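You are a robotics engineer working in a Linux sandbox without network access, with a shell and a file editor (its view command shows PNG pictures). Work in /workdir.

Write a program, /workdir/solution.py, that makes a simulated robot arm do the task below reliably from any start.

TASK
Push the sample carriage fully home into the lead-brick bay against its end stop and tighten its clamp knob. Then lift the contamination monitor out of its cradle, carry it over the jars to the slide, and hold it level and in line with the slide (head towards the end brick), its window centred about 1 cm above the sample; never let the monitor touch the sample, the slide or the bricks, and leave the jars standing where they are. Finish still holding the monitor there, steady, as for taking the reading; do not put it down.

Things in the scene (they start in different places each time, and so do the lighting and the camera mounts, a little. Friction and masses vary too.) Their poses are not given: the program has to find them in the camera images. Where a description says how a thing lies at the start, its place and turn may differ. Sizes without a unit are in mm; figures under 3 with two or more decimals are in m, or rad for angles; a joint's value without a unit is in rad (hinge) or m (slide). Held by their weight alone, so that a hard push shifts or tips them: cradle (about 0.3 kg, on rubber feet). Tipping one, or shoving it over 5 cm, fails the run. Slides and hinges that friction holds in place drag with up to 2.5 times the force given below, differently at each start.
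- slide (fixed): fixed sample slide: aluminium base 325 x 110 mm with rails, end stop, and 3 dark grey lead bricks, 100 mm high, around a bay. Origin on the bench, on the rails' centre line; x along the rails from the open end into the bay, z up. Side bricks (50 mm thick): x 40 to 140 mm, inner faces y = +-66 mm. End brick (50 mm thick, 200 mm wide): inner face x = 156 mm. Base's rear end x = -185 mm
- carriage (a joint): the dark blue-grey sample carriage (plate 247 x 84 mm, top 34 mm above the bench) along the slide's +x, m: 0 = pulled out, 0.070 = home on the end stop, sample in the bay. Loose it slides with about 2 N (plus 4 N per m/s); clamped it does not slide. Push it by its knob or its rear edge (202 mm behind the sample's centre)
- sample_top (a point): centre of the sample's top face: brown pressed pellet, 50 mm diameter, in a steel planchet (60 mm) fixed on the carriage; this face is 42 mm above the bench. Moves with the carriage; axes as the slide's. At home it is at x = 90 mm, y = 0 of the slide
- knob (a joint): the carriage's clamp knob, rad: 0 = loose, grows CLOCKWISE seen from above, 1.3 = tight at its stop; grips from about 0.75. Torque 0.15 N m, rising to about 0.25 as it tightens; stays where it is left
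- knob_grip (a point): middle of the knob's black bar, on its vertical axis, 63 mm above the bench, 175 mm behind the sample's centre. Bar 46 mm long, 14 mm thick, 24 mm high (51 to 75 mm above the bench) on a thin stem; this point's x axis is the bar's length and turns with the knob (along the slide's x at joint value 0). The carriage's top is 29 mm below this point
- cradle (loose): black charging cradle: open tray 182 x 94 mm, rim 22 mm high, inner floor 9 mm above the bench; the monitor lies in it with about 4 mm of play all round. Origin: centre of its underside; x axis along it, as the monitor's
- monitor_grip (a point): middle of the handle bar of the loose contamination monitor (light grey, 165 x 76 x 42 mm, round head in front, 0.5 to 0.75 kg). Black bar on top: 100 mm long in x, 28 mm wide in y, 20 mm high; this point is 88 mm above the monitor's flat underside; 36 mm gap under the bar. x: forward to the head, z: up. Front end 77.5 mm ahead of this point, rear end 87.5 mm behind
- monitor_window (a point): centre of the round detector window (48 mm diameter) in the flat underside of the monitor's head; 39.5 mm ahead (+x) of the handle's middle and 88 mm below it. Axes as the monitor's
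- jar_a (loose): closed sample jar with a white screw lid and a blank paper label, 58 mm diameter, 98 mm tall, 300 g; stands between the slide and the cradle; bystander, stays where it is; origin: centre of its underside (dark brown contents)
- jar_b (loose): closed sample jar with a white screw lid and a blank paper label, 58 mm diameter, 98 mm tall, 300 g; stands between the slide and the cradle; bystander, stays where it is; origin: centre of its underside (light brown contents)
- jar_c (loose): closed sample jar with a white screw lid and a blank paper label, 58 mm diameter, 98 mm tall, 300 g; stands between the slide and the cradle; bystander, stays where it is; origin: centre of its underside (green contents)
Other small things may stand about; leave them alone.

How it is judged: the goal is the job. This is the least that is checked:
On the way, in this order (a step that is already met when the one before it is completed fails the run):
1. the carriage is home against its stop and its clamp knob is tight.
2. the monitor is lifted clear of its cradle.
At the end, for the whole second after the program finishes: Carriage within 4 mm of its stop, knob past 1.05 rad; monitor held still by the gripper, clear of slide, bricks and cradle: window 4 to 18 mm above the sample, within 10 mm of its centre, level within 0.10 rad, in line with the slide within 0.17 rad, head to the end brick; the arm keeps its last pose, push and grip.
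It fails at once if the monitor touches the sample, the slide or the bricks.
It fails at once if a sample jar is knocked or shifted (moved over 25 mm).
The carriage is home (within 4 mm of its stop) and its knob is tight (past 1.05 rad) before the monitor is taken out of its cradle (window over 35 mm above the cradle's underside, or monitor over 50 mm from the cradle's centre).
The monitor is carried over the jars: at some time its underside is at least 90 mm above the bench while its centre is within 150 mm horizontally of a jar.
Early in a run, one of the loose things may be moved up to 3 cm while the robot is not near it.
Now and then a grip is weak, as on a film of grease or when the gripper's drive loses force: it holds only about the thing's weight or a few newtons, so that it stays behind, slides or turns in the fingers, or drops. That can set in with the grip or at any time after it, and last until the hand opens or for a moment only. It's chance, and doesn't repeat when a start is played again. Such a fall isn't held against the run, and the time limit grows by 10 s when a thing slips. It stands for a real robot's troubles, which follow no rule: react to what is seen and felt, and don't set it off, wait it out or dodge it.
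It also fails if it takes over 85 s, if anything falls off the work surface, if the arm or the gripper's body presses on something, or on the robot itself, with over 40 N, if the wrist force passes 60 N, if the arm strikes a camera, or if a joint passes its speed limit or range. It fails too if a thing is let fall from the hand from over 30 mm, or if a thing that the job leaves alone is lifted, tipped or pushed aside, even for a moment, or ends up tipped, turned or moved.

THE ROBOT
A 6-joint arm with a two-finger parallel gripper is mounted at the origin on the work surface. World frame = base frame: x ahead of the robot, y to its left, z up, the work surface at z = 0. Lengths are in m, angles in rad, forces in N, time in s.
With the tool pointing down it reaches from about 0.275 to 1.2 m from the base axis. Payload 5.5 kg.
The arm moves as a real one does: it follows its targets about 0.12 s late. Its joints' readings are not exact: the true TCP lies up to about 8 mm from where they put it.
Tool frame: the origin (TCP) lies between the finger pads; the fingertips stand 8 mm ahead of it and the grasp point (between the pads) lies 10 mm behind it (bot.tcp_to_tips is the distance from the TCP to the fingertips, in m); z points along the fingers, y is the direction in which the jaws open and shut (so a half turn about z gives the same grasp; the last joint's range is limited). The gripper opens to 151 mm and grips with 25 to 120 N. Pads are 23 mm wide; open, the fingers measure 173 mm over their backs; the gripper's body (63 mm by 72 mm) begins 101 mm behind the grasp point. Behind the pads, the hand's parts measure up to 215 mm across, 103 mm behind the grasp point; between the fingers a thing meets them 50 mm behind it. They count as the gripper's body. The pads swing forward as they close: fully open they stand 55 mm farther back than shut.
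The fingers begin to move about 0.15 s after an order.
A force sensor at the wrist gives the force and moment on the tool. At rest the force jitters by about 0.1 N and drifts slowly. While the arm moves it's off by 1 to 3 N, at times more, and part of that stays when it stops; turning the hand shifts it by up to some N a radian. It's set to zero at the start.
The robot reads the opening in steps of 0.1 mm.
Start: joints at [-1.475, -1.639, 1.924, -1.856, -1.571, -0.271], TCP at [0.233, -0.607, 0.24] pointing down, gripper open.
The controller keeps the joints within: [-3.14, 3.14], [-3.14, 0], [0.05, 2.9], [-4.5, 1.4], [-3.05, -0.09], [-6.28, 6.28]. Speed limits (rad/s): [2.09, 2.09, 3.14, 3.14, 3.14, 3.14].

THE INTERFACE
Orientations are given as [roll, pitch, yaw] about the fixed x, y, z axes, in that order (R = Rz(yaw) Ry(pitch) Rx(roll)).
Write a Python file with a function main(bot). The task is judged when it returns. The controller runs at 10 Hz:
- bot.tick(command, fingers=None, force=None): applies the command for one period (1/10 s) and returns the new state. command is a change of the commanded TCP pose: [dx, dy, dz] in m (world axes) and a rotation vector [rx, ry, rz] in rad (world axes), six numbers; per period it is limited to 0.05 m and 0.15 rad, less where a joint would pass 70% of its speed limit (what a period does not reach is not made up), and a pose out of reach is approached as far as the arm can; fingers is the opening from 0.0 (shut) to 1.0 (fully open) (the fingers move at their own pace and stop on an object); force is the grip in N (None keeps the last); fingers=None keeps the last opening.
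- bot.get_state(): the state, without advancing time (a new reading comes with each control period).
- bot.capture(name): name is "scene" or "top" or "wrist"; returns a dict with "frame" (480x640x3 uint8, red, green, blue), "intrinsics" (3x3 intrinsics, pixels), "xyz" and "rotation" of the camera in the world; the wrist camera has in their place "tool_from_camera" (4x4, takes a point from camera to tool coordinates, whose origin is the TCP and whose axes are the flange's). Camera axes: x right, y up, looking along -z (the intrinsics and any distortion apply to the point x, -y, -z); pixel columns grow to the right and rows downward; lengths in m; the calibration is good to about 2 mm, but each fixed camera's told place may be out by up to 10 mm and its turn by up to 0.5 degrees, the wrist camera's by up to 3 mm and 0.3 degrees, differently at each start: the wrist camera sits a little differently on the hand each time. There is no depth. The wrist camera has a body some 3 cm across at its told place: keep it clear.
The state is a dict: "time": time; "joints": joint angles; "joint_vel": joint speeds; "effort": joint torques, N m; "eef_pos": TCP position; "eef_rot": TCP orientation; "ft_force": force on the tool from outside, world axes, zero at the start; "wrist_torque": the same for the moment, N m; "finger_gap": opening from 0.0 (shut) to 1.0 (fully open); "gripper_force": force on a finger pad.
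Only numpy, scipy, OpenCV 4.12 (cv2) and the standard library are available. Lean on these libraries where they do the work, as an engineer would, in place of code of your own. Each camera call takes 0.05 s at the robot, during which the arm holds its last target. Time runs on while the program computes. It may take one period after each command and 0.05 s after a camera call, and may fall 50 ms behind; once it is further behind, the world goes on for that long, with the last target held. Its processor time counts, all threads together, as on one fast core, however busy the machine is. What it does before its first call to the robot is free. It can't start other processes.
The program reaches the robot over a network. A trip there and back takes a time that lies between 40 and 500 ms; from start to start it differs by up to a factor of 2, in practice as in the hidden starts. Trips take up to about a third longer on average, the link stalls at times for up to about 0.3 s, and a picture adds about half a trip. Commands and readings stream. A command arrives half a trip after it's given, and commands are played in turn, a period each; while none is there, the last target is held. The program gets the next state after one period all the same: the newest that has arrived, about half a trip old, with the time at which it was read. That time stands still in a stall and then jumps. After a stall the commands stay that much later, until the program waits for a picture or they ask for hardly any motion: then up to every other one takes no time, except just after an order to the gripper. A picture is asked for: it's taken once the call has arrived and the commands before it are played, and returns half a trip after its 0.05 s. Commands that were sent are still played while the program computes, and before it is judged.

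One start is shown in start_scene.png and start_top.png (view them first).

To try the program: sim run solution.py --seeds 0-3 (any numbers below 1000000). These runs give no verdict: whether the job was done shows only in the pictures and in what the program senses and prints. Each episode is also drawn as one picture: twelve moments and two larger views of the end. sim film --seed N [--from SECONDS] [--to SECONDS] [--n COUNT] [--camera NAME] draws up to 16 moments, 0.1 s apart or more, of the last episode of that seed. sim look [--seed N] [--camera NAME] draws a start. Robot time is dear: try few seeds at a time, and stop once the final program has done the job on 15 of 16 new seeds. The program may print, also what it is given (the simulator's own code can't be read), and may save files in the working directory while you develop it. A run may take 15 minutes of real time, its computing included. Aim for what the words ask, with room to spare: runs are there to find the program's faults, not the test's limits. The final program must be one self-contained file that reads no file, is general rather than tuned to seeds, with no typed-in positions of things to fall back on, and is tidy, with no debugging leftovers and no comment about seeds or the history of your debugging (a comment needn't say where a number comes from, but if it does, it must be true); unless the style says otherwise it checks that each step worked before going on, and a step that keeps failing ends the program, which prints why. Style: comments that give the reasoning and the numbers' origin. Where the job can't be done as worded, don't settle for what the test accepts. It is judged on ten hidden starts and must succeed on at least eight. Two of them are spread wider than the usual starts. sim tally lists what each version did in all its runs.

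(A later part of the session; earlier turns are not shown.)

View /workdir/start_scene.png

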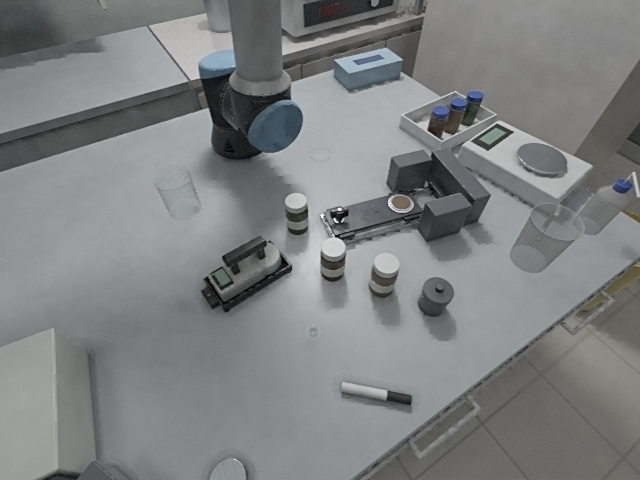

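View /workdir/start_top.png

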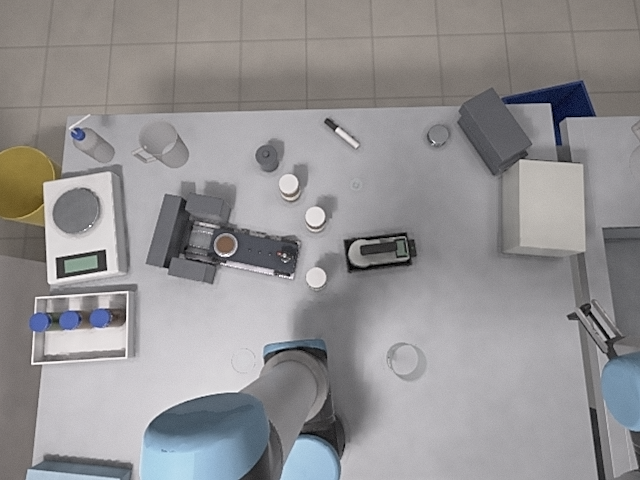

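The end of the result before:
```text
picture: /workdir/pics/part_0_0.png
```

```bash
cd /workdir; cat > wrap.py <<'E'


import pickle, os
np.set_printoptions(suppress=True, linewidth=200)
_main = main
class Rec:
    def __init__(s, bot):
        s.b=bot; s.tcp_to_tips=bot.tcp_to_tips
        k=len(os.listdir('/workdir/runs'))
        while True:
            try: s.f=open(f'/workdir/runs/{k}.pkl','xb',buffering=0); break
            except FileExistsError: k+=1
        print('log',k)
    def get_state(s): return s.b.get_state()
    def tick(s,c,**k):
        st=s.b.tick(c,**k); s.f.write(pickle.dumps(('tick',(np.array(c),k),st))); return st
    def capture(s,n):
        c=s.b.capture(n); s.f.write(pickle.dumps((n,c,s.b.get_state()))); return c
def main(bot):
    _main(Rec(bot))
E
cat >> dev.py <<'E'
import pickle
def load(k):
    f=open(f'/workdir/runs/{k}.pkl','rb'); o=[]
    while True:
        try: o.append(pickle.load(f))
        except EOFError: return o
E
cat > exp.py <<'E'

def work_knob(self):
    arm = self.arm
    yaw, travel, turn = self.slide[3:]
    S=flat(0,0,0,yaw)[:3,:3]
    grasp = hand_down(apply(slide_frames(self.slide)["knob"], (0, 0, 0.064)), yaw - turn + np.pi)
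    arm.go(raised(grasp, 0.12), gap=KNOB_GAP)
    arm.fingers(KNOB_GAP)
    arm.go(grasp, speed=0.08, limit=12, gap=.024)
    zero = arm.rest_force(); arm.wrist_view()
    def st(d=(0,0,0),r=0,g=1,**k):
        f=arm.force-zero
        y=np.clip(g*1e-5*np.sign(f)*np.maximum(abs(f)-1.5,0),-3e-4,3e-4)
        arm.step(pose(S@np.array(d)+y)@arm.target@pose(rotvec=(0,0,r)),**k)
        print(f"{arm.state['time']:.2f}",((arm.target-grasp)[:3,3]@S*1e3).round(2),((arm.pose-grasp)[:3,3]@S*1e3).round(2),((arm.force-zero)@S).round(1),round(arm.state['wrist_torque'][2],2),f"{arm.gap*1e3:.1f} {arm.state['gripper_force']:.0f} {wrap(yaw+np.pi-yaw_of(arm.pose)):.3f}")
    for g in np.arange(.022,.010,-.001): st(fingers=g/FULL_GAP,force=25)
    st(fingers=0)
    for i in range(12): st()
    for ax in (1,2):
        for sg in (1,-1):
            st(np.eye(3)[ax]*.0004*sg,g=0)
            for i in range(4): st(g=0)
    n=int((HOME-travel-.003)/.004)+1
    for i in range(n): st(((HOME-travel-.003)/n,0,0),g=.5)
    for i in range(25):
        st((.0003,0,0),g=0)
        if (zero-arm.force)@S[:,0]>14: break
    for i in range(4): st(g=0)
    for i in range(int((1.25-turn)/.04)): st(r=.04)
    for i in range(16):
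        st(r=.01)
        if abs(arm.state['wrist_torque'][2])>.7: break
    for i in range(3): st()
    arm.fingers(KNOB_GAP); self.slide[4:] = HOME, TIGHT
Job.work_knob=work_knob
E
cat solution.py exp.py wrap.py > devrun.py; sim run devrun.py --seeds 0
```

```text
seed 0: ran (41.86 s, 0.97 s of it while the program computed)
  peaks (forces smoothed over 0.04 s; joint_speed as a share of its limit): {'wrist_N': 20.06, 'joint_speed': 0.53}
  printed:
    log 0
      4.6 s  slide [ 0.4971  0.1729 -0.0023  1.3235  0.0002  0.1834] 0.75
      7.2 s  slide [ 0.4951  0.1764 -0.0004  1.3178  0.0003  0.1786] 0.86
      7.2 s  camera [-0.0033  0.0003]
    10.14 [0. 0. 0.] [-0.01 -0.04  0.05] [0.  0.2 0.1] -0.01 24.0 0 0.179
    10.24 [0. 0. 0.] [-0.04 -0.03  0.01] [-0.1 -0.   0.2] 0.0 24.0 0 0.179
    10.34 [0. 0. 0.] [-0.03 -0.02  0.03] [-0.  0. -0.] 0.01 22.1 0 0.179
    10.44 [0. 0. 0.] [-0.01 -0.04  0.02] [0.1 0.1 0.2] -0.0 21.0 0 0.179
    10.54 [0. 0. 0.] [-0.03 -0.03  0.05] [ 0.1 -0.   0.1] -0.0 20.0 0 0.179
    10.64 [0. 0. 0.] [-0.01 -0.03  0.04] [-0.1  0.2 -0.1] -0.0 19.1 0 0.179
    10.74 [0. 0. 0.] [-0.05 -0.05  0.04] [-0.1  0.   0. ] 0.0 18.0 0 0.179
    10.84 [0. 0. 0.] [-0.01 -0.01  0.03] [ 0. -0.  0.] -0.02 17.0 0 0.179
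    10.94 [0. 0. 0.] [-0.02  0.    0.01] [-0.1 -0.   0.1] 0.0 15.9 0 0.179
    11.04 [0. 0. 0.] [ 0.01  0.2  -0.04] [0.5 4.2 4.2] 0.0 15.1 2 0.179
    11.14 [-0.01  0.02  0.03] [ 0.06  0.43 -0.07] [0.6 8.8 8.8] -0.0 14.2 4 0.179
    11.24 [-0.01  0.09  0.1 ] [ 0.08  0.47 -0.01] [ 1.  11.1 12.1] -0.01 13.3 13 0.179
    11.34 [-0.01  0.19  0.21] [0.08 0.5  0.06] [ 1.1 11.4 13. ] 0.01 12.8 24 0.178
    11.44 [-0.01  0.28  0.32] [0.08 0.55 0.14] [1.  9.4 9.9] 0.0 12.7 24 0.179
    11.54 [-0.01  0.36  0.41] [0.1  0.63 0.17] [1.1 7.  6.3] -0.01 12.7 24 0.179
    11.64 [-0.01  0.41  0.45] [0.09 0.66 0.25] [1.1 5.  3.5] 0.0 12.5 25 0.179
    11.74 [-0.01  0.44  0.47] [0.09 0.72 0.25] [1.3 3.4 1.2] -0.01 12.5 25 0.179
    11.84 [-0.01  0.46  0.47] [0.1  0.75 0.29] [ 1.2  2.6 -0. ] 0.0 12.5 25 0.179
    11.94 [-0.01  0.47  0.47] [0.06 0.73 0.3 ] [ 1.6  2.2 -0.5] -0.0 12.5 25 0.179
    12.04 [-0.    0.47  0.47] [0.09 0.73 0.31] [ 1.4  2.  -0.5] 0.01 12.5 25 0.179
    12.14 [0.   0.47 0.47] [0.11 0.78 0.27] [ 1.4  1.9 -0.8] -0.01 12.5 25 0.179
    12.24 [0.   0.47 0.47] [0.14 0.75 0.31] [ 1.4  1.9 -0.8] 0.0 12.5 25 0.179
    12.34 [0.01 0.47 0.47] [0.13 0.76 0.28] [ 1.3  1.8 -0.8] 0.01 12.5 25 0.179
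    12.44 [0.01 0.47 0.47] [0.1  0.79 0.28] [ 1.6  2.  -0.7] 0.01 12.5 25 0.179
    12.54 [0.02 0.48 0.47] [0.09 0.73 0.32] [ 1.3  1.9 -0.7] 0.01 12.5 25 0.179
    12.64 [0.02 0.88 0.47] [0.1  0.79 0.28] [ 1.4  1.8 -0.6] -0.0 12.5 25 0.179
    12.74 [0.02 0.88 0.47] [0.13 0.85 0.32] [ 1.4 -0.8 -3.3] -0.02 12.5 25 0.179
    12.84 [0.02 0.88 0.47] [0.12 0.92 0.34] [ 1.5 -2.4 -5. ] -0.01 12.5 25 0.179
    12.94 [0.02 0.88 0.47] [0.15 0.98 0.32] [ 1.6 -2.7 -5.4] 0.01 12.5 25 0.179
    13.04 [0.02 0.88 0.47] [0.12 0.96 0.32] [ 1.6 -2.7 -5.3] -0.0 12.5 25 0.179
    13.14 [0.02 0.48 0.47] [0.11 0.94 0.35] [ 1.6 -2.8 -5.3] -0.01 12.5 25 0.179
    13.24 [0.02 0.48 0.47] [0.12 0.89 0.28] [ 1.5 -0.2 -2.8] -0.0 12.5 25 0.179
    13.34 [0.02 0.48 0.47] [0.15 0.8  0.29] [ 1.6  1.7 -0.7] 0.01 12.5 26 0.179
    13.44 [0.02 0.48 0.47] [0.13 0.77 0.3 ] [ 1.6  2.2 -0.4] -0.01 12.5 26 0.179
    13.54 [0.02 0.48 0.47] [0.12 0.78 0.29] [ 1.4  2.2 -0.3] -0.0 12.5 26 0.179
    13.64 [0.02 0.48 0.87] [0.11 0.76 0.32] [ 1.4  2.  -0.6] -0.0 12.5 26 0.179
    13.74 [0.02 0.48 0.87] [0.14 0.81 0.4 ] [ 1.6 -0.6 -5.9] 0.0 12.5 25 0.179
    13.84 [0.02 0.48 0.87] [0.15 0.91 0.4 ] [ 1.6 -2.4 -9.1] -0.01 12.4 25 0.179
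    13.94 [0.02 0.48 0.87] [0.14 0.88 0.45] [ 1.6 -2.6 -9.4] 0.02 12.4 25 0.179
    14.04 [0.02 0.48 0.87] [0.16 0.88 0.42] [ 1.7 -2.7 -9.4] -0.03 12.4 25 0.179
    14.14 [0.02 0.48 0.47] [0.16 0.9  0.42] [ 1.6 -2.7 -9.5] -0.01 12.4 25 0.179
    14.24 [0.02 0.48 0.47] [0.16 0.84 0.35] [ 1.7 -0.1 -3.7] -0.0 12.4 26 0.179
    14.34 [0.02 0.48 0.47] [0.14 0.79 0.3 ] [ 1.5  2.  -0.5] 0.01 12.4 26 0.179
    14.44 [0.02 0.48 0.47] [0.13 0.75 0.31] [ 1.6  2.1 -0.1] 0.0 12.4 26 0.179
    14.54 [0.02 0.48 0.47] [0.14 0.78 0.27] [ 1.5  2.2 -0.1] -0.0 12.4 26 0.179
    14.64 [3.94 0.48 0.47] [0.16 0.78 0.29] [ 0.8  2.3 -0.1] 0.0 12.4 26 0.179
    14.74 [7.86 0.48 0.47] [1.5 0.8 0.3] [-4.3  2.8 -0. ] 0.02 12.4 26 0.179
    14.84 [11.77  0.49  0.47] [4.87 0.76 0.29] [-3.6  3.  -0.3] 0.02 12.4 26 0.179
    14.94 [15.69  0.5   0.47] [8.67 0.8  0.28] [-4.2  2.8 -0.1] 0.0 12.4 26 0.179
    15.04 [19.6   0.51  0.47] [12.56  0.7   0.34] [-3.9  2.9 -0.3] 0.0 12.4 26 0.179
    15.14 [23.51  0.52  0.47] [16.44  0.74  0.32] [-3.5  3.  -0.4] 0.01 12.4 26 0.179
    15.24 [27.42  0.53  0.47] [20.38  0.75  0.31] [-3.1  1.7 -0.8] 0.01 12.4 26 0.179
    15.34 [31.34  0.53  0.47] [24.29  0.72  0.34] [-3.8  2.3 -1.2] 0.01 12.4 26 0.179
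    15.44 [35.25  0.54  0.47] [28.23  0.75  0.35] [-3.6  1.5 -0.5] 0.01 12.4 26 0.179
    15.54 [39.17  0.54  0.47] [32.12  0.82  0.27] [-4.1  1.8 -0.9] 0.0 12.4 26 0.179
    15.64 [43.08  0.54  0.47] [35.99  0.78  0.28] [-3.9  0.7 -1.1] 0.01 12.4 26 0.179
    15.74 [46.99  0.54  0.47] [39.95  0.78  0.29] [-3.3  0.6 -0.7] 0.01 12.4 26 0.179
    15.84 [50.91  0.54  0.47] [43.89  0.81  0.28] [-3.2  1.3 -1.2] -0.0 12.4 26 0.179
    15.94 [54.82  0.54  0.47] [47.73  0.76  0.29] [-3.3  1.4 -1.4] 0.01 12.4 26 0.179
    16.04 [58.74  0.54  0.47] [51.67  0.78  0.28] [-4.   0.8 -0.9] 0.01 12.4 26 0.179
    16.14 [62.65  0.54  0.47] [55.6   0.81  0.29] [-3.4  1.  -1.4] -0.01 12.4 26 0.179
    16.24 [66.57  0.54  0.47] [59.5   0.75  0.32] [-3.9  0.9 -1.4] 0.01 12.4 26 0.179
    16.34 [66.87  0.54  0.47] [63.38  0.77  0.29] [-3.4  0.8 -1.4] 0.01 12.4 26 0.179
    16.40 [67.17  0.54  0.47] [65.08  0.82  0.27] [-3.4  1.6 -1.4] 0.01 12.4 26 0.179
    16.54 [67.47  0.54  0.47] [66.54  0.8   0.25] [-3.3  1.1 -1.5] 0.02 12.4 26 0.179
    16.64 [67.77  0.54  0.47] [66.92  0.8   0.29] [-3.3  1.1 -1.3] 0.01 12.4 26 0.179
    16.74 [68.07  0.54  0.47] [67.19  0.78  0.28] [-3.4  1.1 -1.4] 0.02 12.4 26 0.179
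    16.84 [68.37  0.54  0.47] [67.5   0.78  0.29] [-3.3  0.9 -1.6] 0.02 12.4 26 0.179
    16.94 [68.67  0.54  0.47] [67.8   0.82  0.24] [-3.6  1.2 -1.5] 0.03 12.4 26 0.179
    17.04 [68.97  0.54  0.47] [68.12  0.81  0.26] [-3.8  1.2 -1.1] 0.02 12.4 26 0.179
    17.14 [69.27  0.54  0.47] [68.36  0.76  0.3 ] [-3.2  1.  -1.2] 0.01 12.4 26 0.179
    17.24 [69.57  0.54  0.47] [68.7   0.8   0.28] [-3.5  1.  -1.3] 0.01 12.4 26 0.179
    17.34 [69.87  0.54  0.47] [69.    0.79  0.26] [-3.5  1.  -1.5] 0.02 12.4 26 0.179
    17.44 [70.17  0.54  0.47] [69.33  0.8   0.27] [-3.7  1.1 -1.7] 0.03 12.4 26 0.179
    17.54 [70.47  0.54  0.47] [69.56  0.74  0.32] [-4.9  1.1 -1.1] 0.02 12.4 26 0.179
    17.64 [70.77  0.54  0.47] [69.66  0.79  0.26] [-7.5  1.4 -0.7] 0.03 12.4 26 0.179
    17.74 [71.07  0.54  0.47] [69.74  0.72  0.28] [-10.3   2.1   0. ] 0.03 12.4 26 0.179
    17.84 [71.37  0.54  0.47] [69.85  0.8   0.25] [-12.7   2.3   0.7] 0.04 12.4 27 0.179
    17.94 [71.67  0.54  0.47] [69.94  0.79  0.25] [-15.4   2.6   1.3] 0.05 12.4 27 0.179
    18.04 [71.67  0.54  0.47] [70.09  0.73  0.3 ] [-18.    2.8   2. ] 0.04 12.4 27 0.179
    18.14 [71.67  0.54  0.47] [70.09  0.75  0.26] [-19.5   3.    2.5] 0.04 12.4 27 0.179
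    18.24 [71.67  0.54  0.47] [70.13  0.73  0.28] [-19.7   3.    2.3] 0.05 12.4 27 0.179
    18.34 [71.67  0.54  0.47] [70.14  0.75  0.27] [-19.8   3.    2.4] 0.06 12.4 27 0.179
    18.44 [71.49  0.56  0.48] [70.14  0.72  0.3 ] [-19.6   3.    2.3] 0.04 12.4 27 0.179
    18.54 [71.31  0.58  0.49] [70.06  0.76  0.24] [-19.2   3.2   2.6] 0.15 12.4 27 0.192
    18.64 [71.13  0.6   0.5 ] [70.    0.75  0.33] [-17.6   3.4   1.8] 0.18 12.4 27 0.225
    18.74 [70.98  0.62  0.51] [69.96  0.85  0.25] [-16.6   2.9   2.2] 0.16 12.4 27 0.264
    18.84 [70.83  0.64  0.51] [69.9   0.85  0.29] [-14.2   3.4   1.1] 0.17 12.4 27 0.303
    18.94 [70.71  0.66  0.51] [69.89  0.94  0.26] [-13.1   2.6   1.3] 0.16 12.4 27 0.343
    19.04 [70.59  0.68  0.51] [69.83  0.94  0.29] [-12.4   3.2   1.1] 0.17 12.4 27 0.383
    19.14 [70.49  0.7   0.51] [69.8   1.02  0.25] [-11.4   3.3   1.3] 0.16 12.4 27 0.423
    19.24 [70.39  0.72  0.51] [69.77  0.99  0.27] [-9.8  4.   1.4] 0.19 12.4 27 0.463
    19.34 [70.31  0.75  0.51] [69.77  1.06  0.28] [-9.1  3.4  0.2] 0.17 12.4 27 0.503
    19.44 [70.24  0.77  0.51] [69.75  1.07  0.29] [-7.5  3.7  0.9] 0.17 12.4 27 0.543
    19.54 [70.18  0.8   0.51] [69.75  1.11  0.29] [-7.2  3.4  1.4] 0.16 12.4 27 0.583
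    19.64 [70.13  0.82  0.51] [69.73  1.15  0.27] [-5.7  3.7  1.2] 0.16 12.4 27 0.623
    19.74 [70.09  0.85  0.51] [69.75  1.21  0.25] [-5.7  4.   1.3] 0.16 12.4 27 0.663
    19.84 [70.05  0.88  0.51] [69.69  1.24  0.25] [-5.4  3.9  0.5] 0.17 12.4 27 0.703
    19.94 [70.01  0.91  0.51] [69.72  1.23  0.3 ] [-4.7  4.1  1.7] 0.19 12.4 27 0.743
    20.04 [69.99  0.94  0.51] [69.77  1.31  0.3 ] [-4.1  4.7  2.6] 0.21 12.4 27 0.783
    20.14 [69.96  0.97  0.53] [69.74  1.31  0.34] [-3.9  4.5  3.3] 0.24 12.4 27 0.823
    20.24 [69.94  1.01  0.54] [69.81  1.36  0.32] [-3.1  5.5  3.8] 0.26 12.4 27 0.863
    20.34 [69.93  1.05  0.57] [69.79  1.38  0.38] [-2.5  5.   4.1] 0.3 12.4 27 0.903
    20.44 [69.92  1.09  0.59] [69.82  1.42  0.38] [-1.2  5.3  4.7] 0.31 12.4 27 0.943
    20.54 [69.91  1.13  0.62] [69.88  1.41  0.46] [-1.3  5.2  4.7] 0.35 12.4 27 0.983
    20.64 [69.9   1.17  0.66] [69.86  1.41  0.5 ] [-1.3  4.7  3.8] 0.37 12.4 27 1.023
    20.74 [69.89  1.2   0.68] [69.9   1.49  0.5 ] [-0.6  5.6  3.2] 0.41 12.4 27 1.063
    20.84 [69.88  1.24  0.7 ] [69.93  1.43  0.61] [0.1 4.8 4.1] 0.42 12.4 27 1.103
    20.94 [69.87  1.27  0.72] [69.97  1.54  0.59] [-0.2  5.1  3.7] 0.44 12.4 27 1.143
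    21.04 [69.86  1.3   0.74] [69.97  1.56  0.59] [0.8 5.2 3.9] 0.48 12.4 27 1.183
    21.14 [69.86  1.34  0.77] [70.02  1.59  0.62] [1.8 4.6 3.7] 0.48 12.4 27 1.213
    21.24 [69.87  1.36  0.79] [70.01  1.6   0.65] [1.6 3.5 3. ] 0.49 12.4 27 1.228
    21.34 [69.88  1.38  0.81] [70.05  1.64  0.66] [1.8 3.3 2.3] 0.5 12.4 27 1.239
    21.44 [69.88  1.4   0.81] [70.05  1.66  0.67] [2.  3.2 1.9] 0.52 12.4 27 1.249
    21.54 [69.89  1.41  0.82] [70.06  1.67  0.67] [2.2 3.2 1.5] 0.51 12.4 27 1.259
    21.64 [69.9   1.42  0.82] [70.09  1.67  0.71] [2.5 2.8 1.1] 0.52 12.4 27 1.269
    21.74 [69.92  1.43  0.82] [70.1   1.69  0.71] [2.3 2.7 1.3] 0.51 12.4 27 1.279
    21.84 [69.93  1.44  0.82] [70.08  1.76  0.67] [2.6 2.4 1.8] 0.54 12.4 27 1.289
    21.94 [69.95  1.45  0.82] [70.14  1.72  0.73] [2.7 2.9 2.1] 0.54 12.4 27 1.299
    22.04 [69.96  1.46  0.83] [70.15  1.7   0.75] [2.5 3.2 2.1] 0.56 12.4 27 1.309
    22.14 [69.98  1.47  0.83] [70.15  1.7   0.75] [2.6 2.9 2.1] 0.66 12.4 28 1.319
    22.24 [69.99  1.48  0.84] [70.19  1.75  0.74] [2.2 3.4 2.4] 0.77 12.4 30 1.329
    22.34 [70.    1.5   0.85] [70.21  1.74  0.75] [2.3 3.1 2.4] 0.91 12.4 32 1.339
    22.44 [70.01  1.51  0.86] [70.16  1.74  0.76] [2.2 3.1 2.3] 0.99 12.4 33 1.346
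    22.54 [70.03  1.52  0.86] [70.21  1.8   0.74] [1.8 2.7 2. ] 1.0 12.4 33 1.348
     25.7 s  slide [ 0.4941  0.1735 -0.0024  1.3229  0.069   1.3335] 0.70
     25.7 s  carriage at 69.0 mm, knob at 1.33 rad
     29.7 s  monitor [ 0.4479 -0.1754  0.0951] 2.118 0.86
     32.0 s  F [-0.   0.2 -0. ] M [ 0.007  0.001 -0.008]
     32.6 s  gap 0.0259
     32.9 s  held [ 0.005  -0.0001 -0.0038] [ 0.005  0.109 -0.001] 0.93 z 0.0917 F [-4.9  3.2 11.8] M [ 1.157  1.848 -0.045]
     34.1 s  held [ 0.0053 -0.0002 -0.0041] [0.008 0.118 0.   ] 0.92 z 0.1155 F [-0.3  0.  -6. ] M [ 0.01   0.007 -0.004]
     37.6 s  held [ 0.0052  0.0001 -0.0041] [ 0.002  0.119 -0.   ] 0.90 z 0.2150 F [ 0.2 -0.2 -5.9] M [-0.65   0.167  0.008]
     37.6 s  slide [ 0.4956  0.1755 -0.002   1.3205  0.0671  1.3305] 0.83
     39.2 s  held [0.0016 0.0001 0.    ] [-0.001  0.022  0.   ] 0.90 z 0.1608 F [-0.   0.2 -5.6] M [-0.652  0.141 -0.005]
     39.2 s  slide [ 0.4953  0.1756 -0.002   1.3207  0.0668  1.3214] 0.81
     40.4 s  held [ 0.0018  0.0001 -0.0002] [-0.002  0.023 -0.001] 0.98 z 0.1375 F [ 0.2 -0.2 -5.8] M [-0.134  0.     0.003]
     40.4 s  slide [ 0.4949  0.174  -0.0019  1.3212  0.0683  1.3076] 0.72
seed 0 drawn, picture: /workdir/pics/film_5_0.png
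1 run
```

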